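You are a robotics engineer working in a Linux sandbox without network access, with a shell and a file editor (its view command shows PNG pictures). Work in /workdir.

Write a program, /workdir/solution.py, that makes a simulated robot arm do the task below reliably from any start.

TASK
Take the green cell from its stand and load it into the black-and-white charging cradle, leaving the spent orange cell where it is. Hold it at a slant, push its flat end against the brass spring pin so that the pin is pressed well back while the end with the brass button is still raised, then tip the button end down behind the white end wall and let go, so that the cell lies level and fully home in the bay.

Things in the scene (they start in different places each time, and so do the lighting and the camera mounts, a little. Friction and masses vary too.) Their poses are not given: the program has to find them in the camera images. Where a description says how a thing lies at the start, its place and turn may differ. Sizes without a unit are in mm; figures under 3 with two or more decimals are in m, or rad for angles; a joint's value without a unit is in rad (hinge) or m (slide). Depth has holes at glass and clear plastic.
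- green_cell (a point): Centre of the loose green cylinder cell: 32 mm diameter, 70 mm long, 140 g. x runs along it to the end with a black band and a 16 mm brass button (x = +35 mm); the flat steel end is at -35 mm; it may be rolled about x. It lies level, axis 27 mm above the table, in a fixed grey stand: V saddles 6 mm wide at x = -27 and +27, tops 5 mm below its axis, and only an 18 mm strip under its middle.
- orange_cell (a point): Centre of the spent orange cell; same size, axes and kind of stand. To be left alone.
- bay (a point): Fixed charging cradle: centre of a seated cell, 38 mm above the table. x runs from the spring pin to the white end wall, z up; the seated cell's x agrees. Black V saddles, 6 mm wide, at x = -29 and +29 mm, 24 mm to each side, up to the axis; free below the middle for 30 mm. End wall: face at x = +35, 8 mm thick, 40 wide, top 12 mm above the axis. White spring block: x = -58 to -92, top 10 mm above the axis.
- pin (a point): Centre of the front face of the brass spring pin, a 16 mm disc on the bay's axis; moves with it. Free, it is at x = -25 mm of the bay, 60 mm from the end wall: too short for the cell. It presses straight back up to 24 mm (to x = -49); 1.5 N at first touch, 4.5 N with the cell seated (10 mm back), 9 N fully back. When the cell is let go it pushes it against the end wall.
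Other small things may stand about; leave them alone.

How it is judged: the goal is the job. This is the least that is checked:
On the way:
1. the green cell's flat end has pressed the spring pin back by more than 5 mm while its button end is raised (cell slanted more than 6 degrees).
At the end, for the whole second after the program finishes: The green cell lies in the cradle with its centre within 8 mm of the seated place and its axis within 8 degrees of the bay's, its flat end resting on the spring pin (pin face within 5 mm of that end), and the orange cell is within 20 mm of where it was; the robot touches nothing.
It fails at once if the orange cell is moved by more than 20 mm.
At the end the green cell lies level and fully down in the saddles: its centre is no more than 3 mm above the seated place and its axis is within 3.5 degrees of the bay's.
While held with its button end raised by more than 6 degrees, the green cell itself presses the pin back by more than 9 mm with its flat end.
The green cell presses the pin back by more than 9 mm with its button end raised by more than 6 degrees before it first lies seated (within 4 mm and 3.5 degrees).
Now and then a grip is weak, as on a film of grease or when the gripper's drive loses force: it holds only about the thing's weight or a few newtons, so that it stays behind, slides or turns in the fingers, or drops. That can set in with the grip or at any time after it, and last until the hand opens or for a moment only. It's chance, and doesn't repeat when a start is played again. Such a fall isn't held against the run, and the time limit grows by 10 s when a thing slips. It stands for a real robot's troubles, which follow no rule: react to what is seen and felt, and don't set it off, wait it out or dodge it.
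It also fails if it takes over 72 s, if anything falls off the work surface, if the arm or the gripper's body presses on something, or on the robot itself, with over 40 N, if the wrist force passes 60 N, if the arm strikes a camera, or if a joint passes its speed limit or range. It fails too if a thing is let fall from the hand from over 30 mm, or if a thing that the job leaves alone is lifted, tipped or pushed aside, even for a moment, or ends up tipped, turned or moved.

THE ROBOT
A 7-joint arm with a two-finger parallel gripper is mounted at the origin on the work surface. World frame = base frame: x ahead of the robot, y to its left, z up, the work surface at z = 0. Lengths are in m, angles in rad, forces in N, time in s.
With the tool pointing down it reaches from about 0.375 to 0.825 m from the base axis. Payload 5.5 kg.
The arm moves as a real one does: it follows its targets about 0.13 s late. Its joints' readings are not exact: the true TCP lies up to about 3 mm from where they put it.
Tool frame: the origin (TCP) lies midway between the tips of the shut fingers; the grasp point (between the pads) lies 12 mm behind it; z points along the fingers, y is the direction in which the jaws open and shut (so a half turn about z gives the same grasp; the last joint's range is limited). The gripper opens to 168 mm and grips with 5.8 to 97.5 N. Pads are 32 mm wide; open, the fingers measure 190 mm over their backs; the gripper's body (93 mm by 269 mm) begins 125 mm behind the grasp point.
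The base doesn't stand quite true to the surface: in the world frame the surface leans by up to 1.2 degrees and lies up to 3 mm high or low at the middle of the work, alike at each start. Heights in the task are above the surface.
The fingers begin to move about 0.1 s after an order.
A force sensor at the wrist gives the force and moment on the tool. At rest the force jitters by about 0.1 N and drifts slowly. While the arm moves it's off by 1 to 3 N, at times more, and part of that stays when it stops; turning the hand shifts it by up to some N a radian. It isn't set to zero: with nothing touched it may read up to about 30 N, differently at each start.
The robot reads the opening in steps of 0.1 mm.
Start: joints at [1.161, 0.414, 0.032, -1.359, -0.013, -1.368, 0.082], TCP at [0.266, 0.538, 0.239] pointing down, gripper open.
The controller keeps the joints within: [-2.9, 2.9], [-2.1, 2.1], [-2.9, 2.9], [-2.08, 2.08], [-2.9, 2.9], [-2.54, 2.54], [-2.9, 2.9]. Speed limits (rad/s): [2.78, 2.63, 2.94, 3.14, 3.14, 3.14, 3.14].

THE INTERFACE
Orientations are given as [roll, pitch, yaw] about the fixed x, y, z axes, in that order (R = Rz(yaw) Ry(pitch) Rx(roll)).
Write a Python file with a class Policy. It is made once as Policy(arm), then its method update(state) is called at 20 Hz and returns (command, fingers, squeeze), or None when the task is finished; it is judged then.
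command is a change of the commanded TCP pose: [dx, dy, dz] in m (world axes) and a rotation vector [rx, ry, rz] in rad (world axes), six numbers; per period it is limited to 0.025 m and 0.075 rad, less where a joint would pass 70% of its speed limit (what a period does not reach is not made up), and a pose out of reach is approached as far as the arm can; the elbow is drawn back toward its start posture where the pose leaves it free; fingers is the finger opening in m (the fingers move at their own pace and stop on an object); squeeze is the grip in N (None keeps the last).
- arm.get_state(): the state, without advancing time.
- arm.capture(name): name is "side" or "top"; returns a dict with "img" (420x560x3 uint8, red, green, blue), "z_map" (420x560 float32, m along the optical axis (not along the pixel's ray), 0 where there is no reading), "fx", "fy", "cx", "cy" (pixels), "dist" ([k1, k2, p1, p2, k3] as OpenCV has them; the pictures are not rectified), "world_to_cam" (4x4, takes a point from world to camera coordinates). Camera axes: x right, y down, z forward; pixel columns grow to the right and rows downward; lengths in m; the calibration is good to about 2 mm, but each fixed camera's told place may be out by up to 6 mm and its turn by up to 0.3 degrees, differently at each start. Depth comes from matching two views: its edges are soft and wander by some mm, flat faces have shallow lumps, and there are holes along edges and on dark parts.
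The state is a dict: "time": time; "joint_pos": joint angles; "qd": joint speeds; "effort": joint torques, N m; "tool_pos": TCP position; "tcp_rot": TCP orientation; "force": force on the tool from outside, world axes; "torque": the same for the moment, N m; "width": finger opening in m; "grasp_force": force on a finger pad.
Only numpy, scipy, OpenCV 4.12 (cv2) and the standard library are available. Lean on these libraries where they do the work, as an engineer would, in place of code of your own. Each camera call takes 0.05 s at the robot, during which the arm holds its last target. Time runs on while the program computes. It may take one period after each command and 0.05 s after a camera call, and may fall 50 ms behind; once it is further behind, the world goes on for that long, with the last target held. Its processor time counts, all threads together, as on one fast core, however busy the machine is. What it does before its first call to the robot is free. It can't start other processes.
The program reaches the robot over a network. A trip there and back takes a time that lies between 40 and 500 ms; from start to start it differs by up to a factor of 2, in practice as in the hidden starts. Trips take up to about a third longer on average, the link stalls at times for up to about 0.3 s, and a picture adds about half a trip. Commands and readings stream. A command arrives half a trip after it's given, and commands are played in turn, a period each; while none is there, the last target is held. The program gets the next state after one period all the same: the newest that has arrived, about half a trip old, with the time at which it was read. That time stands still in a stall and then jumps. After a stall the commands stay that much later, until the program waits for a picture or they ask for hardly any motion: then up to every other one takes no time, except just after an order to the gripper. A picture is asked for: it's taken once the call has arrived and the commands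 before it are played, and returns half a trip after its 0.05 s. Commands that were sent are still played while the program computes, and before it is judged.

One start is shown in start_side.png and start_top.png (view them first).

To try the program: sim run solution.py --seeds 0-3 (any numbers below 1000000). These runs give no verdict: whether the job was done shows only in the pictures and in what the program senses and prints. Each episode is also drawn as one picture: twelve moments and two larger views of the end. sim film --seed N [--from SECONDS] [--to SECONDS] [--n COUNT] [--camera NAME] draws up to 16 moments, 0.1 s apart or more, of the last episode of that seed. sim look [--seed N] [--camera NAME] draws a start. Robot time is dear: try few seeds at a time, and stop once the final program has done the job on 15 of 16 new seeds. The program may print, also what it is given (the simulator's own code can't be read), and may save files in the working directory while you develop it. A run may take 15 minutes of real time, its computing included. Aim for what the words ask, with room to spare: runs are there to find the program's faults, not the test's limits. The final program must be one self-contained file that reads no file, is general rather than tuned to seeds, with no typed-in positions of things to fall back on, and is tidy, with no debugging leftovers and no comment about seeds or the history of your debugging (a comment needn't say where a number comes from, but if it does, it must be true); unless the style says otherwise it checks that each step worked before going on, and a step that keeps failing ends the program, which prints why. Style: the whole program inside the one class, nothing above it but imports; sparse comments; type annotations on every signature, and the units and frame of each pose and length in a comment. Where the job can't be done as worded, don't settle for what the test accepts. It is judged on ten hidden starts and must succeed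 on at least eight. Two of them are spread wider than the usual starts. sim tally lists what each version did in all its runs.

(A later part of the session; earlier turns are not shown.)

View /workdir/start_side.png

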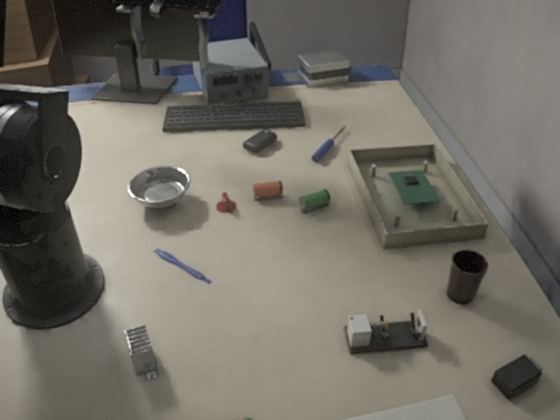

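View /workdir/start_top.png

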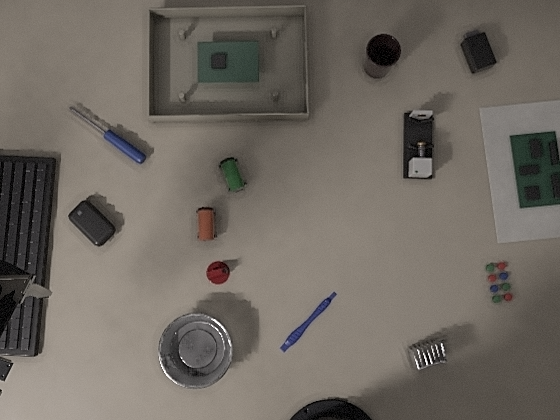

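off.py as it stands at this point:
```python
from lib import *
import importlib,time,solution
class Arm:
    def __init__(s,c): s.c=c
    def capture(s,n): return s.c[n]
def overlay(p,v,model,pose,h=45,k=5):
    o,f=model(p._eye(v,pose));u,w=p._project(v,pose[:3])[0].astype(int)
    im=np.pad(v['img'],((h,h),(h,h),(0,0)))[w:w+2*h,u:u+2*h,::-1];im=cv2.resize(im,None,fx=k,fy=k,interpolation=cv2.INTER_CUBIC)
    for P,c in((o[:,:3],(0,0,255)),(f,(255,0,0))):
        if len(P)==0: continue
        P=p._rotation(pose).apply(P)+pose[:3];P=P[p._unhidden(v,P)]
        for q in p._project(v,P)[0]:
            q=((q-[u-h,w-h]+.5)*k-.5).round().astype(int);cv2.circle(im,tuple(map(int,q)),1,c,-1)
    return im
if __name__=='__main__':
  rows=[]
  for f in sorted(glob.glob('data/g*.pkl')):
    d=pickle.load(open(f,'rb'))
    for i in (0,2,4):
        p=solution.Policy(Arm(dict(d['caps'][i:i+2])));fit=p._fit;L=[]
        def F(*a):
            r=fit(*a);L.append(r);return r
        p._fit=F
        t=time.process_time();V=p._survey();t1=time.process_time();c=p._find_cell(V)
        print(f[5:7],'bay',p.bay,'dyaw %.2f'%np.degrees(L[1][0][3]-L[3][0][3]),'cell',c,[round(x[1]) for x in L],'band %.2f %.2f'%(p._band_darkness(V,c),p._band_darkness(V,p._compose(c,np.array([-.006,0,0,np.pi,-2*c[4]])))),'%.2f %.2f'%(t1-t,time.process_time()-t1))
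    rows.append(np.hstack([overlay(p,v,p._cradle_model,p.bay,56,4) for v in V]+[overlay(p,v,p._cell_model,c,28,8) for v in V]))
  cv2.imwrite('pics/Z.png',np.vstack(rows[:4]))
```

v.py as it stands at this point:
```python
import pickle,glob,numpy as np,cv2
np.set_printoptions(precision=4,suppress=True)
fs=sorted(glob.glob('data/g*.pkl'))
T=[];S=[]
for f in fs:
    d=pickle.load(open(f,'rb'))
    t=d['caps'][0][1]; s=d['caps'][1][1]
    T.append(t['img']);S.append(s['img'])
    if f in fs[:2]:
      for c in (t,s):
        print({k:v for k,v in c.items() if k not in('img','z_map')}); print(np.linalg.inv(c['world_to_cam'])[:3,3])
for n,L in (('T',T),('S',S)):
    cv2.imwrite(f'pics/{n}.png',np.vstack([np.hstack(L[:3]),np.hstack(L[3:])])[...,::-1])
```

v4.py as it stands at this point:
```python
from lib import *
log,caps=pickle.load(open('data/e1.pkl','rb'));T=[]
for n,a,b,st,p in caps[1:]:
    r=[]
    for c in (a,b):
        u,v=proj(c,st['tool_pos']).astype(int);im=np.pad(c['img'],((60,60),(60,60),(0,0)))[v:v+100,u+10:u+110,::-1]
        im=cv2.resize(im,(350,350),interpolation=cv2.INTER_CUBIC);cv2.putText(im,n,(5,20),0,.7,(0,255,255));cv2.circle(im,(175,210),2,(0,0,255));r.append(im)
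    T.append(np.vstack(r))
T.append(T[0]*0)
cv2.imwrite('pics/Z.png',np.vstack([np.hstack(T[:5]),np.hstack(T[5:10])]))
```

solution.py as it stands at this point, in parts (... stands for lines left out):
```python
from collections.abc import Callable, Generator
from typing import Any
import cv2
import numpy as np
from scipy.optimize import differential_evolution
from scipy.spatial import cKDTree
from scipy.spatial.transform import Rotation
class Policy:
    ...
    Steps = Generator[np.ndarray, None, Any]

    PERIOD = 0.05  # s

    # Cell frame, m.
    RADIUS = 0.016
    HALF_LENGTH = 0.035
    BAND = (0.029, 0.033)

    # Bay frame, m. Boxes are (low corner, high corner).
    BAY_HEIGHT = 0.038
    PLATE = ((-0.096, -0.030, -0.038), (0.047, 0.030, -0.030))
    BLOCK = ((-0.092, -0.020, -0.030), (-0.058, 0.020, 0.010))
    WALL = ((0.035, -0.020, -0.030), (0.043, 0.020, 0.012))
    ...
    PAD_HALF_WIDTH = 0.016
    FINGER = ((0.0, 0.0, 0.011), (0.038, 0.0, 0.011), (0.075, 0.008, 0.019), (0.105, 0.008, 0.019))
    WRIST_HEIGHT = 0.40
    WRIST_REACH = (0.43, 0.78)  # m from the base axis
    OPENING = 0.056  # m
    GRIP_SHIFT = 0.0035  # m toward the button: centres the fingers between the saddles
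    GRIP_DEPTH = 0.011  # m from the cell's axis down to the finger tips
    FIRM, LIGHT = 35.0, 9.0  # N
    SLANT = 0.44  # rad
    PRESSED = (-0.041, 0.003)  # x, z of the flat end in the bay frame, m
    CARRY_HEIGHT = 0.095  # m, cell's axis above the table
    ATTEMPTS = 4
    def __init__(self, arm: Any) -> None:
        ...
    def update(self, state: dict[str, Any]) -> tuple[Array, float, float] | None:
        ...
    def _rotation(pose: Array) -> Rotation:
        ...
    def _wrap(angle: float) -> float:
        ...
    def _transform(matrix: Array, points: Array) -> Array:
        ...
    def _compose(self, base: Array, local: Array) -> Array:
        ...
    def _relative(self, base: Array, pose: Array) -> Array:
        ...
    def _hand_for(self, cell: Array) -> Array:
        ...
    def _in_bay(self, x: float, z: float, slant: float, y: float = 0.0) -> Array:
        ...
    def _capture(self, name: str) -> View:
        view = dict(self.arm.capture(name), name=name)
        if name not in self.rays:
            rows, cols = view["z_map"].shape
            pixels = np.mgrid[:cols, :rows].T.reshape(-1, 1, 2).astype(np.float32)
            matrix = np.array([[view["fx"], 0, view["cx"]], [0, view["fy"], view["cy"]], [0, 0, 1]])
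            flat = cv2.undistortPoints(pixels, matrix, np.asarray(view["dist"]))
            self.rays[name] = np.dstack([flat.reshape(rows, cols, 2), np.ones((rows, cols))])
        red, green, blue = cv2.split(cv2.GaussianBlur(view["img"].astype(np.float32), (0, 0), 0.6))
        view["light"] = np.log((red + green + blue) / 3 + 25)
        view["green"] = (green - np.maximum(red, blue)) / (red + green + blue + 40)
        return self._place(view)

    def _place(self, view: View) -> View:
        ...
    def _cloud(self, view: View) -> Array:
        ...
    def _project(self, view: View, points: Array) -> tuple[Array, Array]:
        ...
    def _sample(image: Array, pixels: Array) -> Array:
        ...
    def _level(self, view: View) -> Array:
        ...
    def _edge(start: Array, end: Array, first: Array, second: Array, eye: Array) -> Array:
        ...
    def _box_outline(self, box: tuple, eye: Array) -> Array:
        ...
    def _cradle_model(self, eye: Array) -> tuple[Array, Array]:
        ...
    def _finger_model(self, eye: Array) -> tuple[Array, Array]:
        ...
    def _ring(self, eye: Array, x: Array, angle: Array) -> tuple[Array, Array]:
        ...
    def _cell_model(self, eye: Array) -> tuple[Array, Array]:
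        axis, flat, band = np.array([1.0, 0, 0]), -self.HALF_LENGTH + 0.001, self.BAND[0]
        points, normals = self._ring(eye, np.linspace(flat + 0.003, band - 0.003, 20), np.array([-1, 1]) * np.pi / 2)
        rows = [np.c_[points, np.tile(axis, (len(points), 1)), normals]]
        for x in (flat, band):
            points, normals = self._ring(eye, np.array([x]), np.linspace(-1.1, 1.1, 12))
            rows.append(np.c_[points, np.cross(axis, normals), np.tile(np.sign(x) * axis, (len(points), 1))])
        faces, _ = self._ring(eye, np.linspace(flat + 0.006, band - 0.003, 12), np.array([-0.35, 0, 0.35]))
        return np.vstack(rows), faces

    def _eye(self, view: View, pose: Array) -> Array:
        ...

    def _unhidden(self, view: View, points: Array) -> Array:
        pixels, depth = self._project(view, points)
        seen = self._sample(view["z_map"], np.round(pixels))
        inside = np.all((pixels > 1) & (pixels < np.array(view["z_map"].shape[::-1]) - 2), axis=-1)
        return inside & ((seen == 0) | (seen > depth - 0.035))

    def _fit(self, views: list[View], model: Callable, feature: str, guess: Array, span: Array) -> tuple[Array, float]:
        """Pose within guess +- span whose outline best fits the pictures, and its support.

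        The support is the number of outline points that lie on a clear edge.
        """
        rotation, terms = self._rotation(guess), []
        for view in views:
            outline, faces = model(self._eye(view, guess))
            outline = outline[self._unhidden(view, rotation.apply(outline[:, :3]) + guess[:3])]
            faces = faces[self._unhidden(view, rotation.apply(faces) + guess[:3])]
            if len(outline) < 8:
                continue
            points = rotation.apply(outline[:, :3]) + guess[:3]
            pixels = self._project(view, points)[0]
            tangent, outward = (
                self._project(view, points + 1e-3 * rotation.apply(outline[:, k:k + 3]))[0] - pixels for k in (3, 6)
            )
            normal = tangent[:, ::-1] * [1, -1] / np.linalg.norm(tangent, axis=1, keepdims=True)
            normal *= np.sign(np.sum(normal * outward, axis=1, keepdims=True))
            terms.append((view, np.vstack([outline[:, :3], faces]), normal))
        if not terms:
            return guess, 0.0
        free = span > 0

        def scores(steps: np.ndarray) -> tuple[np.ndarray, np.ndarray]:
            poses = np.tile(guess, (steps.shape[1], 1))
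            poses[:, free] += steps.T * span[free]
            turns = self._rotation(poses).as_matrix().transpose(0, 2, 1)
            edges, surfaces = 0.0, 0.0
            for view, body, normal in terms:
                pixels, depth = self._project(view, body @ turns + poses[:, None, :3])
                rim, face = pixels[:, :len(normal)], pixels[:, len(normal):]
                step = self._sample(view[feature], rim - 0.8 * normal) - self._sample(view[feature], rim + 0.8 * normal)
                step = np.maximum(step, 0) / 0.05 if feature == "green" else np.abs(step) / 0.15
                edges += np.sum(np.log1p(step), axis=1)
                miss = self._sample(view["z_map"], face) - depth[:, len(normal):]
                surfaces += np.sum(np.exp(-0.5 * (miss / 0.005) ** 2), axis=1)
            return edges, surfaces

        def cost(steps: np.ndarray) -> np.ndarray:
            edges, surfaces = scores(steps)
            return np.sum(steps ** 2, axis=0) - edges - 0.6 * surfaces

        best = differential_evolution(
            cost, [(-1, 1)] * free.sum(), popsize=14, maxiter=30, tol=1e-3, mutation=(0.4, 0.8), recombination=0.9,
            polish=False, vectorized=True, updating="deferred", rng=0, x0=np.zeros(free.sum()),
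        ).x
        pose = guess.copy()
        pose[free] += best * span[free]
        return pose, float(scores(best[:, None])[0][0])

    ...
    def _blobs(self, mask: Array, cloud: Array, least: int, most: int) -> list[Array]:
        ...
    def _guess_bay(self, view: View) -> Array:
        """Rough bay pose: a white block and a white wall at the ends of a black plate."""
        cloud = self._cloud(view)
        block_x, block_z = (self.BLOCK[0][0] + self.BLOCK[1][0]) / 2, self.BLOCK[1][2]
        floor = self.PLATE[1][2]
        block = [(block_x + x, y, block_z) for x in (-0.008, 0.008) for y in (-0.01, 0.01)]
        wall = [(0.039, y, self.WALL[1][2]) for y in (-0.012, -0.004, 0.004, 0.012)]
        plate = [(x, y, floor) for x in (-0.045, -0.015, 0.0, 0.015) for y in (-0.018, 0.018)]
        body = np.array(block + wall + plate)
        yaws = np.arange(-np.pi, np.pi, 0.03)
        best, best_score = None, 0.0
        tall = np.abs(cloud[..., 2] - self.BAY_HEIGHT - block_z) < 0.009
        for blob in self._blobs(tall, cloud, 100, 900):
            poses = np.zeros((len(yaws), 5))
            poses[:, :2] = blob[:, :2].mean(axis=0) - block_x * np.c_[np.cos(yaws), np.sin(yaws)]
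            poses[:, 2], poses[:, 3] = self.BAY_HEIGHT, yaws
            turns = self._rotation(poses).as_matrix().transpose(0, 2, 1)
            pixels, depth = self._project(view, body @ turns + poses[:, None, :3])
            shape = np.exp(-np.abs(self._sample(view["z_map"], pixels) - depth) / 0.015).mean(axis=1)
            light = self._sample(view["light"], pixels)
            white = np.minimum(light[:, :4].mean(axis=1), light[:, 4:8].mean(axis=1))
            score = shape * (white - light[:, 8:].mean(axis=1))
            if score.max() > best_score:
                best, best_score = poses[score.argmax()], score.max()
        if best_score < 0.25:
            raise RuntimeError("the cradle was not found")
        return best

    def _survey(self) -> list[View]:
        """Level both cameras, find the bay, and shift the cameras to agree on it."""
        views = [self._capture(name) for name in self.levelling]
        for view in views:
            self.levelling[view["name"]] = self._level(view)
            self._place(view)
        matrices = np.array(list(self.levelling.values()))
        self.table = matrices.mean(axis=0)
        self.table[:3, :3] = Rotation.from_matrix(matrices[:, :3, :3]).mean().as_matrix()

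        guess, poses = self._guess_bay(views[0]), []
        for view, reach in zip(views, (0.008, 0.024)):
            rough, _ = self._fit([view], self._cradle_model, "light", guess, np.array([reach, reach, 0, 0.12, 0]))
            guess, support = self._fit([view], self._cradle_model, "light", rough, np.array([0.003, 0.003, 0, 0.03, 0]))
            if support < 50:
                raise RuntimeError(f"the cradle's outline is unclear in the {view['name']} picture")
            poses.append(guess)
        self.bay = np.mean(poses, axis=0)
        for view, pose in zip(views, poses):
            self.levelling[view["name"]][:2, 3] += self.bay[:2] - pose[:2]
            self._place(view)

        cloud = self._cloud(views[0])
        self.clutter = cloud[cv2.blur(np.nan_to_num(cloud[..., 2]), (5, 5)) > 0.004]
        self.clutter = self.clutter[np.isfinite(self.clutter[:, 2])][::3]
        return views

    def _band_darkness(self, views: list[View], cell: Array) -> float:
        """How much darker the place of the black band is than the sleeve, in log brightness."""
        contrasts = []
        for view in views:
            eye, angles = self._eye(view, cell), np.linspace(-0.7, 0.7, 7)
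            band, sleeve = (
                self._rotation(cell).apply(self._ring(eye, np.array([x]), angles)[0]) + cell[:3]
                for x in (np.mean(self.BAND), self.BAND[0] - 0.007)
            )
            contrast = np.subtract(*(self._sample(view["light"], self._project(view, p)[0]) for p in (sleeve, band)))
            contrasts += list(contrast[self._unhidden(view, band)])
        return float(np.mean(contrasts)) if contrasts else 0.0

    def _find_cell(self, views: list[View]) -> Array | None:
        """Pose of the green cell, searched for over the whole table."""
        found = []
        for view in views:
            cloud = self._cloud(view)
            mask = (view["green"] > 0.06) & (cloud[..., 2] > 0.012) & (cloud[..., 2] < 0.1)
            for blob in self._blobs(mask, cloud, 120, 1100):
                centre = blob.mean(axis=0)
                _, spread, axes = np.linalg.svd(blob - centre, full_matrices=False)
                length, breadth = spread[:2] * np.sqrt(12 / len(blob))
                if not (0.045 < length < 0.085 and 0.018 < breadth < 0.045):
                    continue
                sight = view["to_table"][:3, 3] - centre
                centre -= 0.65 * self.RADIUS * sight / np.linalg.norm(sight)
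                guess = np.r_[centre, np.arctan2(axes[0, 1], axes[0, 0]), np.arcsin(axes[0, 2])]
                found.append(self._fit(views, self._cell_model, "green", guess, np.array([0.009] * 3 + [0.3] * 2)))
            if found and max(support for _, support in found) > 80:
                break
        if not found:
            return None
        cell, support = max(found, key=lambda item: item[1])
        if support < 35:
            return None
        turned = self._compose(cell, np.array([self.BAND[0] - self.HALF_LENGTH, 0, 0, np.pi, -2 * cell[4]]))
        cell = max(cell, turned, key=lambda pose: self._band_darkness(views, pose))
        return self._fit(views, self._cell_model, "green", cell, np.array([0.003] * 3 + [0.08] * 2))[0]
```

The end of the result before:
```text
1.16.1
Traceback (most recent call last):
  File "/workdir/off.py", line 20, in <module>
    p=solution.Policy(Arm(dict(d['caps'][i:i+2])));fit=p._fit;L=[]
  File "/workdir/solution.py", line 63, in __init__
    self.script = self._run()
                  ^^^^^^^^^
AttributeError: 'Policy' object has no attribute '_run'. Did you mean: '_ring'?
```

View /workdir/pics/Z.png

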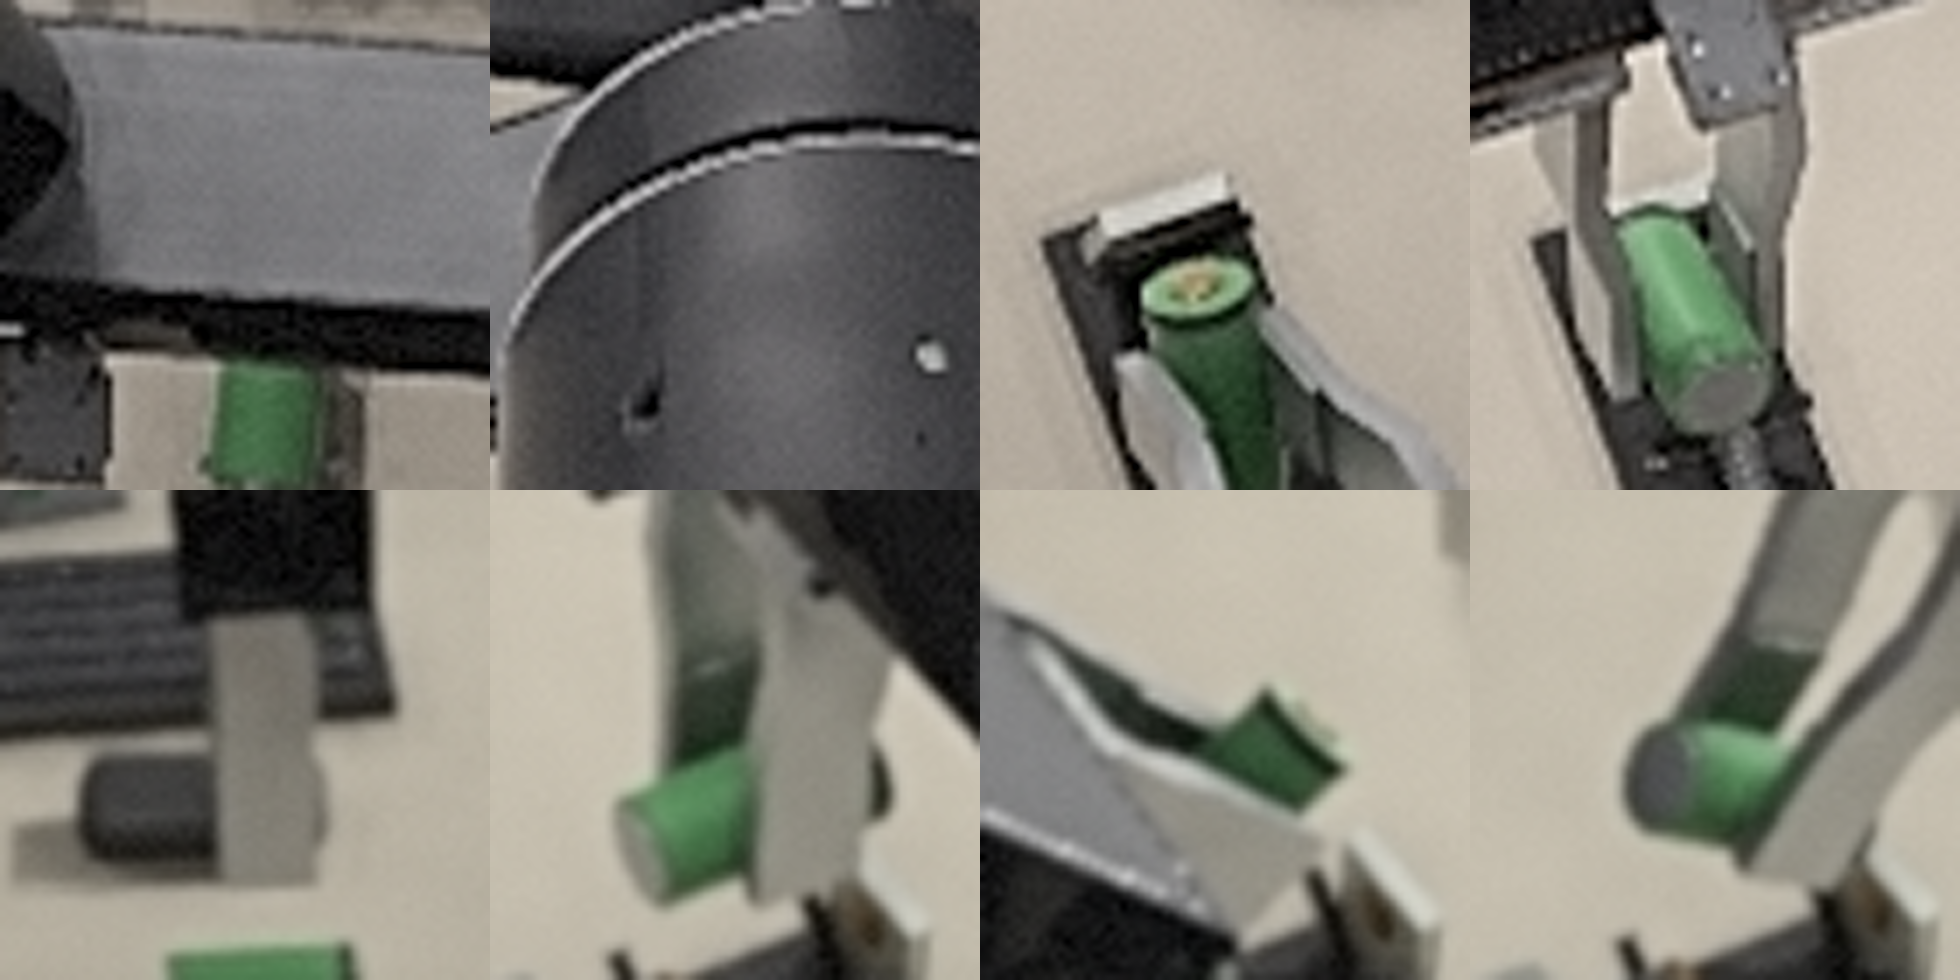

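```bash
cd /workdir; sed -i 's/^class Arm:/solution.Policy._run=lambda s:None\nclass Arm:/' off.py; export OMP_NUM_THREADS=1 OPENBLAS_NUM_THREADS=1; python3 off.py
```

View /workdir/pics/Z.png

```text
g0 bay [ 0.5625 -0.2504  0.038   0.0496  0.    ] dyaw 0.56 cell [ 0.558   0.2057  0.0272 -0.3314  0.0151] [269, 285, 184, 188, 71, 71, 71] band 0.17 -0.43 0.13 0.07
g0 bay [ 0.5624 -0.2504  0.038   0.052   0.    ] dyaw 0.19 cell [0.5576 0.2049 0.0269 5.9326 0.0076] [283, 286, 185, 186, 70, 70, 70] band 0.18 -0.45 0.13 0.09
g0 bay [ 0.5625 -0.2504  0.038   0.0515  0.    ] dyaw 0.13 cell [ 0.5576  0.2053  0.028  -0.3101 -0.0127] [269, 279, 188, 189, 71, 71, 71] band 0.12 -0.42 0.12 0.06
g1 bay [ 0.5469 -0.1011  0.038   0.3139  0.    ] dyaw -0.36 cell [0.5269 0.3536 0.0239 3.0276 0.0092] [301, 303, 202, 202, 82, 81] band -0.18 -0.34 0.11 0.04
g1 bay [ 0.5468 -0.1012  0.038   0.3128  0.    ] dyaw -0.28 cell [ 0.5305  0.3534  0.0238  6.2241 -0.0593] [300, 302, 202, 202, 82, 82] band 0.02 -0.24 0.12 0.04
g1 bay [ 0.5469 -0.101   0.038   0.3147  0.    ] dyaw -0.23 cell [0.5266 0.3535 0.0246 3.0341 0.0048] [301, 305, 202, 202, 81, 81] band -0.21 -0.29 0.11 0.05
g2 bay [ 0.5184 -0.1601  0.038  -0.3473  0.    ] dyaw 0.78 cell [ 0.4984  0.3826  0.0277 -2.9168  0.0567] [334, 333, 178, 178, 65, 65] band -0.12 -0.24 0.13 0.05
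g2 bay [ 0.5185 -0.1602  0.038  -0.3484  0.    ] dyaw 0.89 cell [ 0.5035  0.3834  0.0278  0.2436 -0.0142] [334, 333, 181, 179, 66, 66, 65] band -0.08 -0.15 0.12 0.07
g2 bay [ 0.5185 -0.1601  0.038  -0.3473  0.    ] dyaw 0.93 cell [ 0.4992  0.3813  0.0262 -2.9059 -0.0232] [330, 334, 180, 179, 64, 64] band -0.16 -0.26 0.12 0.05
g3 bay [ 0.614  -0.1851  0.038  -0.2804  0.    ] dyaw -0.38 cell [ 0.4628  0.2848  0.0278 -0.4752  0.0075] [316, 317, 175, 177, 63, 63, 63] band 0.23 -0.45 0.13 0.08
g3 bay [ 0.614  -0.1852  0.038  -0.2823  0.    ] dyaw -0.42 cell [ 0.4628  0.285   0.0271  5.8351 -0.0077] [320, 314, 173, 176, 63, 63, 62] band 0.17 -0.45 0.12 0.07
g3 bay [ 0.6141 -0.1851  0.038  -0.2817  0.    ] dyaw -0.23 cell [0.463  0.2851 0.027  5.8265 0.0258] [323, 317, 175, 174, 63, 63, 63] band 0.23 -0.47 0.13 0.07
g4 bay [ 0.4795 -0.0659  0.038  -0.1543  0.    ] dyaw 0.22 cell [ 0.4142  0.1595  0.0264 -0.4683  0.0009] [320, 333, 164, 165, 72, 73, 73] band 0.10 -0.34 0.14 0.08
g4 bay [ 0.4795 -0.0659  0.038  -0.1509  0.    ] dyaw -0.01 cell [ 0.4141  0.16    0.0258 -0.4476  0.0284] [331, 336, 167, 171, 73, 73, 74] band 0.16 -0.38 0.13 0.07
g4 bay [ 0.4796 -0.0661  0.038  -0.1526  0.    ] dyaw -0.06 cell [0.4145 0.1595 0.026  5.8091 0.0112] [336, 336, 164, 167, 73, 73, 73] band 0.07 -0.32 0.13 0.07
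g5 bay [ 0.6368 -0.2235  0.038  -0.2928  0.    ] dyaw -0.54 cell [0.5306 0.2045 0.0265 5.9131 0.0254] [312, 313, 143, 145, 55, 55] band 0.12 -0.27 0.10 0.05
g5 bay [ 0.6368 -0.2235  0.038  -0.293   0.    ] dyaw -0.53 cell [0.5308 0.2043 0.0265 5.9327 0.0561] [311, 310, 144, 145, 55, 55] band 0.12 -0.27 0.10 0.04
g5 bay [ 0.6367 -0.2235  0.038  -0.2925  0.    ] dyaw -0.55 cell [0.5302 0.2048 0.0268 5.9335 0.049 ] [320, 310, 143, 144, 55, 55] band 0.21 -0.32 0.10 0.05
```

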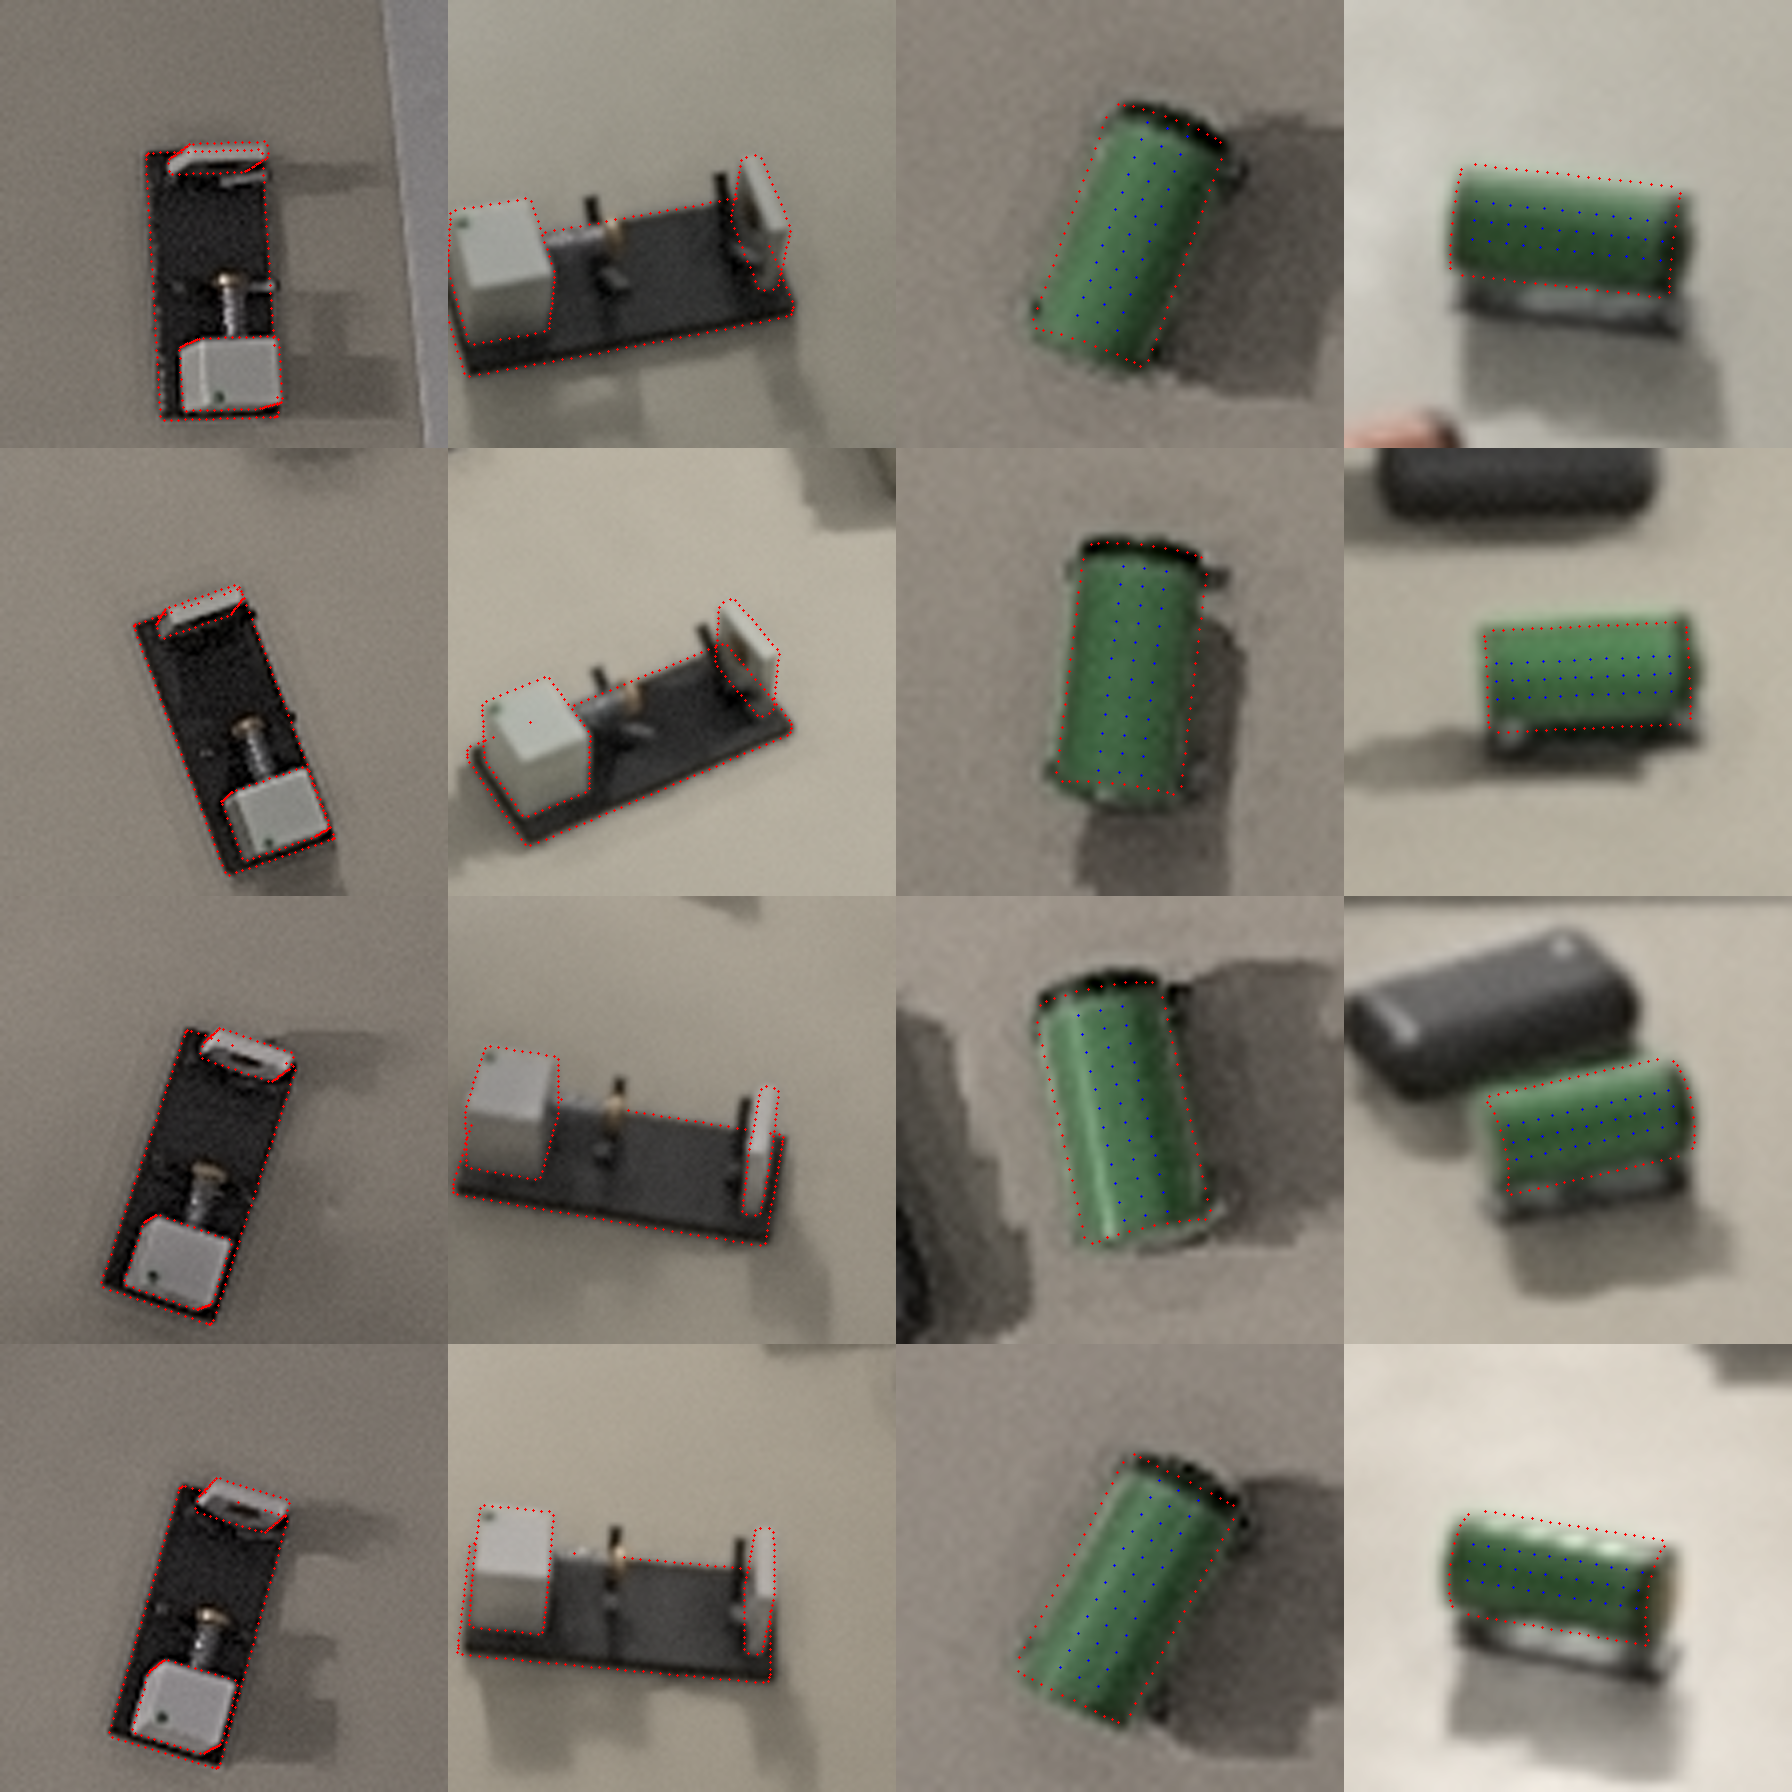

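```bash
cd /workdir; cat > o2.py <<'E'
from off import *
xs=np.arange(-44,44.1,1)/1000;im=np.full((900,1320,3),255,np.uint8)
for j,f in enumerate(sorted(glob.glob('data/g*.pkl'))):
    d=pickle.load(open(f,'rb'));p=solution.Policy(Arm(dict(d['caps'][:2])));V=p._survey();c=p._find_cell(V)
    if np.cos(c[3])<0:c[3]+=np.pi
    c[4]=0;c[2]=.027
    for k,v in enumerate(V):
        P=p._rotation(c).apply(p._ring(p._eye(v,c),xs,np.linspace(-.5,.5,5))[0])+c[:3];uv=p._project(v,P)[0]
        L=p._sample(v['light'],uv).reshape(5,-1).mean(0);G=p._sample(v['green'],uv).reshape(5,-1).mean(0)
        sh=xs[65+np.argmin(L[65:])];L-=L[30:60].mean()
        cv2.polylines(im,[np.c_[660+(xs-sh+.031)*15000,200+450*k-L*200].astype(np.int32)],False,(0,0,0))
        cv2.polylines(im,[np.c_[660+(xs-sh+.031)*15000,400+450*k-G*900].astype(np.int32)],False,(0,160,0))
for x in range(-40,41,5): im[::3,660+x*15]=(0,0,255);cv2.putText(im,str(x),(660+x*15,15),0,.5,(0,0,0))
cv2.imwrite('pics/Z.png',im)
E
export OMP_NUM_THREADS=1 OPENBLAS_NUM_THREADS=1; python3 o2.py
```

View /workdir/pics/Z.png

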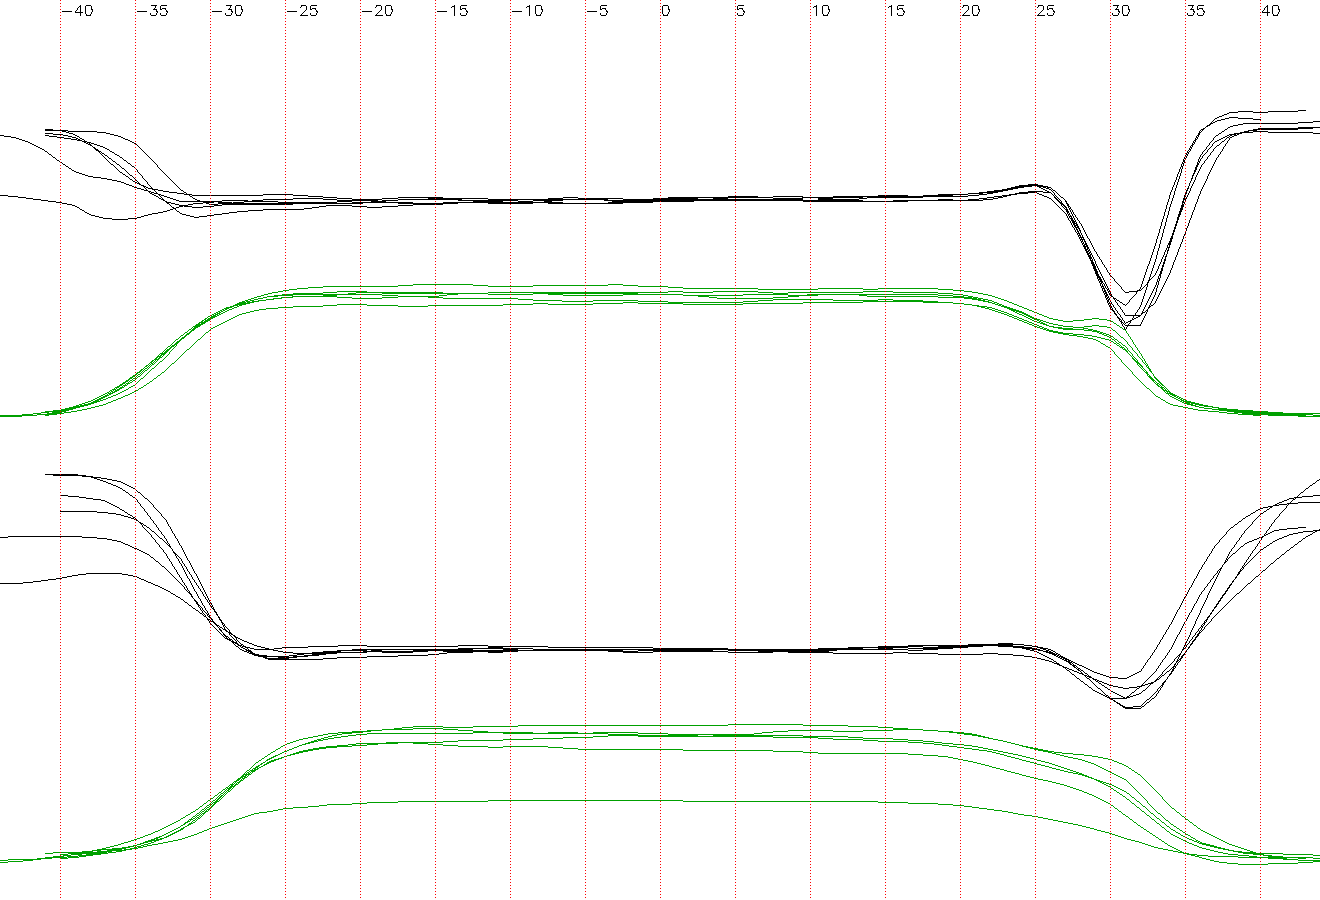

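```bash
cd /workdir; python3 - <<'E'
s=open('solution.py').read()
def rep(a,b):
    global s
    assert a in s,a
    s=s.replace(a,b)
rep("BAND = (0.029, 0.033)","BAND = (0.028, 0.0335)")
rep('''        red, green, blue = cv2.split(cv2.GaussianBlur(view["img"].astype(np.float32), (0, 0), 0.6))
        view["light"] = np.log((red + green + blue) / 3 + 25)
        view["green"] = (green - np.maximum(red, blue)) / (red + green + blue + 40)
''','''        image = view["img"].astype(np.float32)
        red, green, blue = cv2.split(cv2.GaussianBlur(image, (0, 0), 0.6))
        view["green"] = (green - np.maximum(red, blue)) / (red + green + blue + 40)
        # Blur mixes light linearly, so edges are located with the gamma undone.
        view["light"] = cv2.GaussianBlur((cv2.cvtColor(image, cv2.COLOR_RGB2GRAY) / 255) ** 2, (0, 0), 0.5) + 0.01
        view["shade"] = np.log(view["light"]) / 2
        view["ambient"] = cv2.blur(cv2.dilate(view["light"], np.ones((7, 7))), (7, 7))
''')
rep('''        axis, flat, band = np.array([1.0, 0, 0]), -self.HALF_LENGTH + 0.001, self.BAND[0]''','''        axis, flat, band = np.array([1.0, 0, 0]), -self.HALF_LENGTH, self.BAND[0]''')
rep("for x in (flat, band):","for x in (flat, *self.BAND):")
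rep('''                step = self._sample(view[feature], rim - 0.8 * normal) - self._sample(view[feature], rim + 0.8 * normal)
                step = np.maximum(step, 0) / 0.05 if feature == "green" else np.abs(step) / 0.15
                edges += np.sum(np.log1p(step), axis=1)
''','''                inner, outer = rim - 0.7 * normal, rim + 0.7 * normal
                step = np.abs(self._sample(view["light"], inner) - self._sample(view["light"], outer))
                step /= 0.12 * self._sample(view["ambient"], rim)
                if green:
                    step += np.maximum(self._sample(view["green"], inner) - self._sample(view["green"], outer), 0) / 0.03
                    step *= np.clip(self._sample(view["green"], rim - 2 * normal) / 0.04, 0, 1)
                edges += np.sum(np.log1p(step), axis=1)
''')
rep('model: Callable, feature: str, guess','model: Callable, guess')
rep('''        free = span > 0
''','''        free, green = span > 0, model == self._cell_model
''')
s=s.replace('_model, "light", ','_model, ').replace('_model, "green", ','_model, ')
rep('light = self._sample(view["light"], pixels)\n            white','light = self._sample(view["shade"], pixels)\n            white')
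a=s.index('    def _band_darkness');b=s.index('    def _find_cell')
s=s[:a]+'''    def _band_darkness(self, views: list[View], cell: Array) -> float:
        """How much darker than the sleeve the cell gets near its +x end, in log brightness."""
        contrasts = []
        for view in views:
            stations = np.linspace(self.BAND[0] - 0.010, self.BAND[1] + 0.002, 12)
            points, _ = self._ring(self._eye(view, cell), stations, np.linspace(-0.5, 0.5, 5))
            points = self._rotation(cell).apply(points) + cell[:3]
            if self._unhidden(view, points).mean() > 0.8:
                profile = self._sample(view["shade"], self._project(view, points)[0]).reshape(5, -1).mean(axis=0)
                contrasts.append(profile[:3].mean() - profile.min())
        return float(np.mean(contrasts)) if contrasts else 0.0

'''+s[b:]
rep("np.array([self.BAND[0] - self.HALF_LENGTH, 0, 0, np.pi, -2 * cell[4]])","np.array([self.BAND[1] - self.HALF_LENGTH, 0, 0, np.pi, -2 * cell[4]])")
rep("cell, np.array([0.003] * 3 + [0.08] * 2))[0]","cell, np.array([0.005] * 3 + [0.1] * 2))[0]")
open('solution.py','w').write(s)
E
sed -i 's/-.006,0,0/-.0015,0,0/' off.py
cat > o3.py <<'E'
from off import *
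from scipy.spatial.transform import Rotation as Ro
log,caps=pickle.load(open('data/e1.pkl','rb'))
A=Arm({'top':caps[0][1],'side':caps[0][2]});p=solution.Policy(A);V=p._survey();c0=p._find_cell(V);print(c0);T=[]
for n,a,b,st,_ in caps[1:]:
    A.c={'top':a,'side':b};V=[p._capture(k) for k in('top','side')];p.state=st
    R=p.table[:3,:3]@Ro.from_euler('xyz',st['tcp_rot']).as_matrix();h=np.r_[p._transform(p.table,st['tool_pos']),np.arctan2(R[1,0],R[0,0]),np.arcsin(R[2,0])]
    t=time.process_time();f,s=p._fit(V,p._finger_model,h,np.array([.012]*3+[0,0]));t=time.process_time()-t
    f1,s1=p._fit(V[1:],p._finger_model,h,np.array([.012]*3+[0,0]))
    c,sc=p._fit(V,p._cell_model,p._compose(f,np.array([0,0,.012,0,0])),np.array([.01]*3+[0,.2]))
    print(n,(f-h)[:3]*1e3,round(s),(f1-h)[:3]*1e3,round(s1),'%.2f'%t,'cell',p._relative(f,c)*1e3,round(sc))
    if n in('open','lift','bay0','bay-0.5'):T.append(np.vstack([overlay(p,v,lambda e:[np.vstack(x) for x in zip(p._finger_model(e))],f,60,4) for v in V]+[overlay(p,v,p._cell_model,c,30,8) for v in V[1:]]))
cv2.imwrite('pics/Y.png',np.hstack(T))
E
export OMP_NUM_THREADS=1 OPENBLAS_NUM_THREADS=1; python3 off.py; python3 o3.py
```

View /workdir/pics/Y.png

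```text
g0 bay [ 0.5622 -0.2502  0.038   0.0531  0.    ] dyaw 0.58 cell [0.5563 0.2061 0.0266 5.9503 0.0299] [261, 274, 207, 208, 187, 190] band 0.60 0.06 0.14 0.05
g0 bay [ 0.5621 -0.2503  0.038   0.0516  0.    ] dyaw 0.66 cell [0.556  0.2056 0.0272 5.9751 0.0157] [274, 274, 206, 207, 187, 191] band 0.58 0.07 0.12 0.05
g0 bay [ 0.5622 -0.2501  0.038   0.0546  0.    ] dyaw 0.02 cell [0.556  0.2055 0.0274 5.9731 0.0206] [265, 269, 207, 209, 188, 191] band 0.58 0.06 0.12 0.05
g1 bay [ 0.5468 -0.1013  0.038   0.3106  0.    ] dyaw 0.13 cell [0.5292 0.3533 0.0261 6.1833 0.0145] [280, 281, 217, 217, 214, 214] band 0.52 0.10 0.12 0.06
g1 bay [ 0.5467 -0.1014  0.038   0.3104  0.    ] dyaw 0.13 cell [ 0.5287  0.3534  0.0267  6.2051 -0.0277] [277, 280, 218, 217, 211, 214] band 0.51 0.10 0.12 0.06
g1 bay [ 0.5468 -0.1012  0.038   0.3122  0.    ] dyaw 0.09 cell [0.5292 0.3533 0.0264 6.1831 0.0273] [275, 280, 217, 216, 213, 214] band 0.52 0.12 0.13 0.05
g2 bay [ 0.5183 -0.16    0.038  -0.3401  0.    ] dyaw 0.13 cell [ 0.5023  0.3811  0.0279  0.2514 -0.0628] [306, 300, 200, 198, 193, 204] band 0.44 0.03 0.11 0.05
g2 bay [ 0.5183 -0.1599  0.038  -0.3436  0.    ] dyaw 0.38 cell [ 0.5023  0.3811  0.0275  0.2405 -0.0413] [301, 300, 203, 199, 193, 203] band 0.44 0.02 0.12 0.05
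g2 bay [ 0.5182 -0.16    0.038  -0.3437  0.    ] dyaw 0.40 cell [ 0.5022  0.3811  0.0279  0.2241 -0.0198] [300, 301, 202, 197, 192, 202] band 0.46 0.02 0.14 0.05
g3 bay [ 0.6138 -0.1848  0.038  -0.2856  0.    ] dyaw -0.66 cell [0.4616 0.2856 0.0267 5.8426 0.0177] [296, 294, 200, 204, 165, 168] band 0.52 0.05 0.14 0.05
g3 bay [ 0.6138 -0.185   0.038  -0.2878  0.    ] dyaw -0.62 cell [ 0.4612  0.2853  0.0268  5.8317 -0.0017] [300, 294, 199, 201, 164, 168] band 0.53 0.06 0.13 0.06
g3 bay [ 0.6138 -0.1849  0.038  -0.2862  0.    ] dyaw -0.65 cell [0.4615 0.2856 0.0269 5.8374 0.0223] [303, 296, 200, 199, 164, 168] band 0.54 0.05 0.14 0.06
g4 bay [ 0.4796 -0.0659  0.038  -0.1508  0.    ] dyaw 0.02 cell [0.412  0.1588 0.0254 5.8147 0.0365] [281, 290, 188, 189, 185, 185] band 0.48 0.08 0.15 0.06
g4 bay [ 0.4796 -0.0659  0.038  -0.1503  0.    ] dyaw -0.09 cell [0.4123 0.1588 0.0251 5.8    0.0354] [289, 292, 189, 195, 184, 185] band 0.49 0.07 0.14 0.06
g4 bay [ 0.4795 -0.066   0.038  -0.1504  0.    ] dyaw -0.04 cell [0.412  0.1588 0.0252 5.8106 0.0572] [290, 291, 188, 193, 185, 186] band 0.47 0.07 0.14 0.06
g5 bay [ 0.6367 -0.2234  0.038  -0.2921  0.    ] dyaw -0.49 cell [0.5283 0.2043 0.0266 5.9401 0.0543] [290, 293, 183, 186, 155, 159] band 0.44 0.03 0.15 0.05
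g5 bay [ 0.6367 -0.2233  0.038  -0.2928  0.    ] dyaw -0.24 cell [0.5282 0.2043 0.0265 5.9384 0.0615] [289, 289, 183, 185, 154, 158] band 0.45 0.04 0.11 0.05
g5 bay [ 0.6367 -0.2233  0.038  -0.2989  0.    ] dyaw -0.71 cell [0.528  0.2043 0.0263 5.9492 0.05  ] [299, 291, 183, 184, 153, 158] band 0.44 0.03 0.12 0.06
[0.5293 0.3532 0.0264 6.1873 0.0223]
shut [ 0.9937  4.1669 -3.746 ] 174 [ 1.1763  5.7642 -4.4622] 136 0.01 cell [ 1.1265  1.3716 14.1913  0.     24.9861] 4
open [ 1.8411  5.0616 -0.1952] 109 [ 2.3258  5.8042 -0.4579] 93 0.01 cell [ -8.2513 -10.8143   6.2163   0.     166.524 ] 16
down [  1.4722   6.5112 -10.0312] 105 [  0.6473   7.908  -11.0526] 94 0.01 cell [ -0.4094  -3.8952  15.2148   0.     -12.4024] 99
grip [ 0.9608  6.6128 -1.8318] 109 [ 0.5968  6.0017 -0.7344] 95 0.01 cell [-0.5384 -3.4989  9.7357  0.      3.4903] 103
lift [1.2295 3.9858 1.446 ] 117 [1.3757 6.0235 0.3191] 99 0.01 cell [-1.924  -0.94    7.5504  0.     14.6097] 100
bay0 [ 1.7667  5.6959 -0.6888] 93 [ 1.7667  5.6959 -0.6888] 93 0.01 cell [ -2.7415  -0.4345   7.0261   0.     -21.9891] 41
bay0.5 [ 1.1673 -0.0356 -5.8485] 142 [-4.7823 -1.4058  0.9844] 16 0.01 cell [ 7.5596  2.6489 11.8153  0.     54.5549] 63
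bay0.8 [-8.8884  9.3075  0.047 ] 182 [-3.1164  4.1865 -0.3964] 76 0.02 cell [  3.8634  -6.7012   3.7018   0.     -30.8209] 101
bay-0.5 [ 1.9036  5.0413 -1.1942] 281 [ 1.7629  5.8789 -2.1631] 139 0.02 cell [  -2.6011    1.1191    6.3018    0.     -123.8953] 124
```

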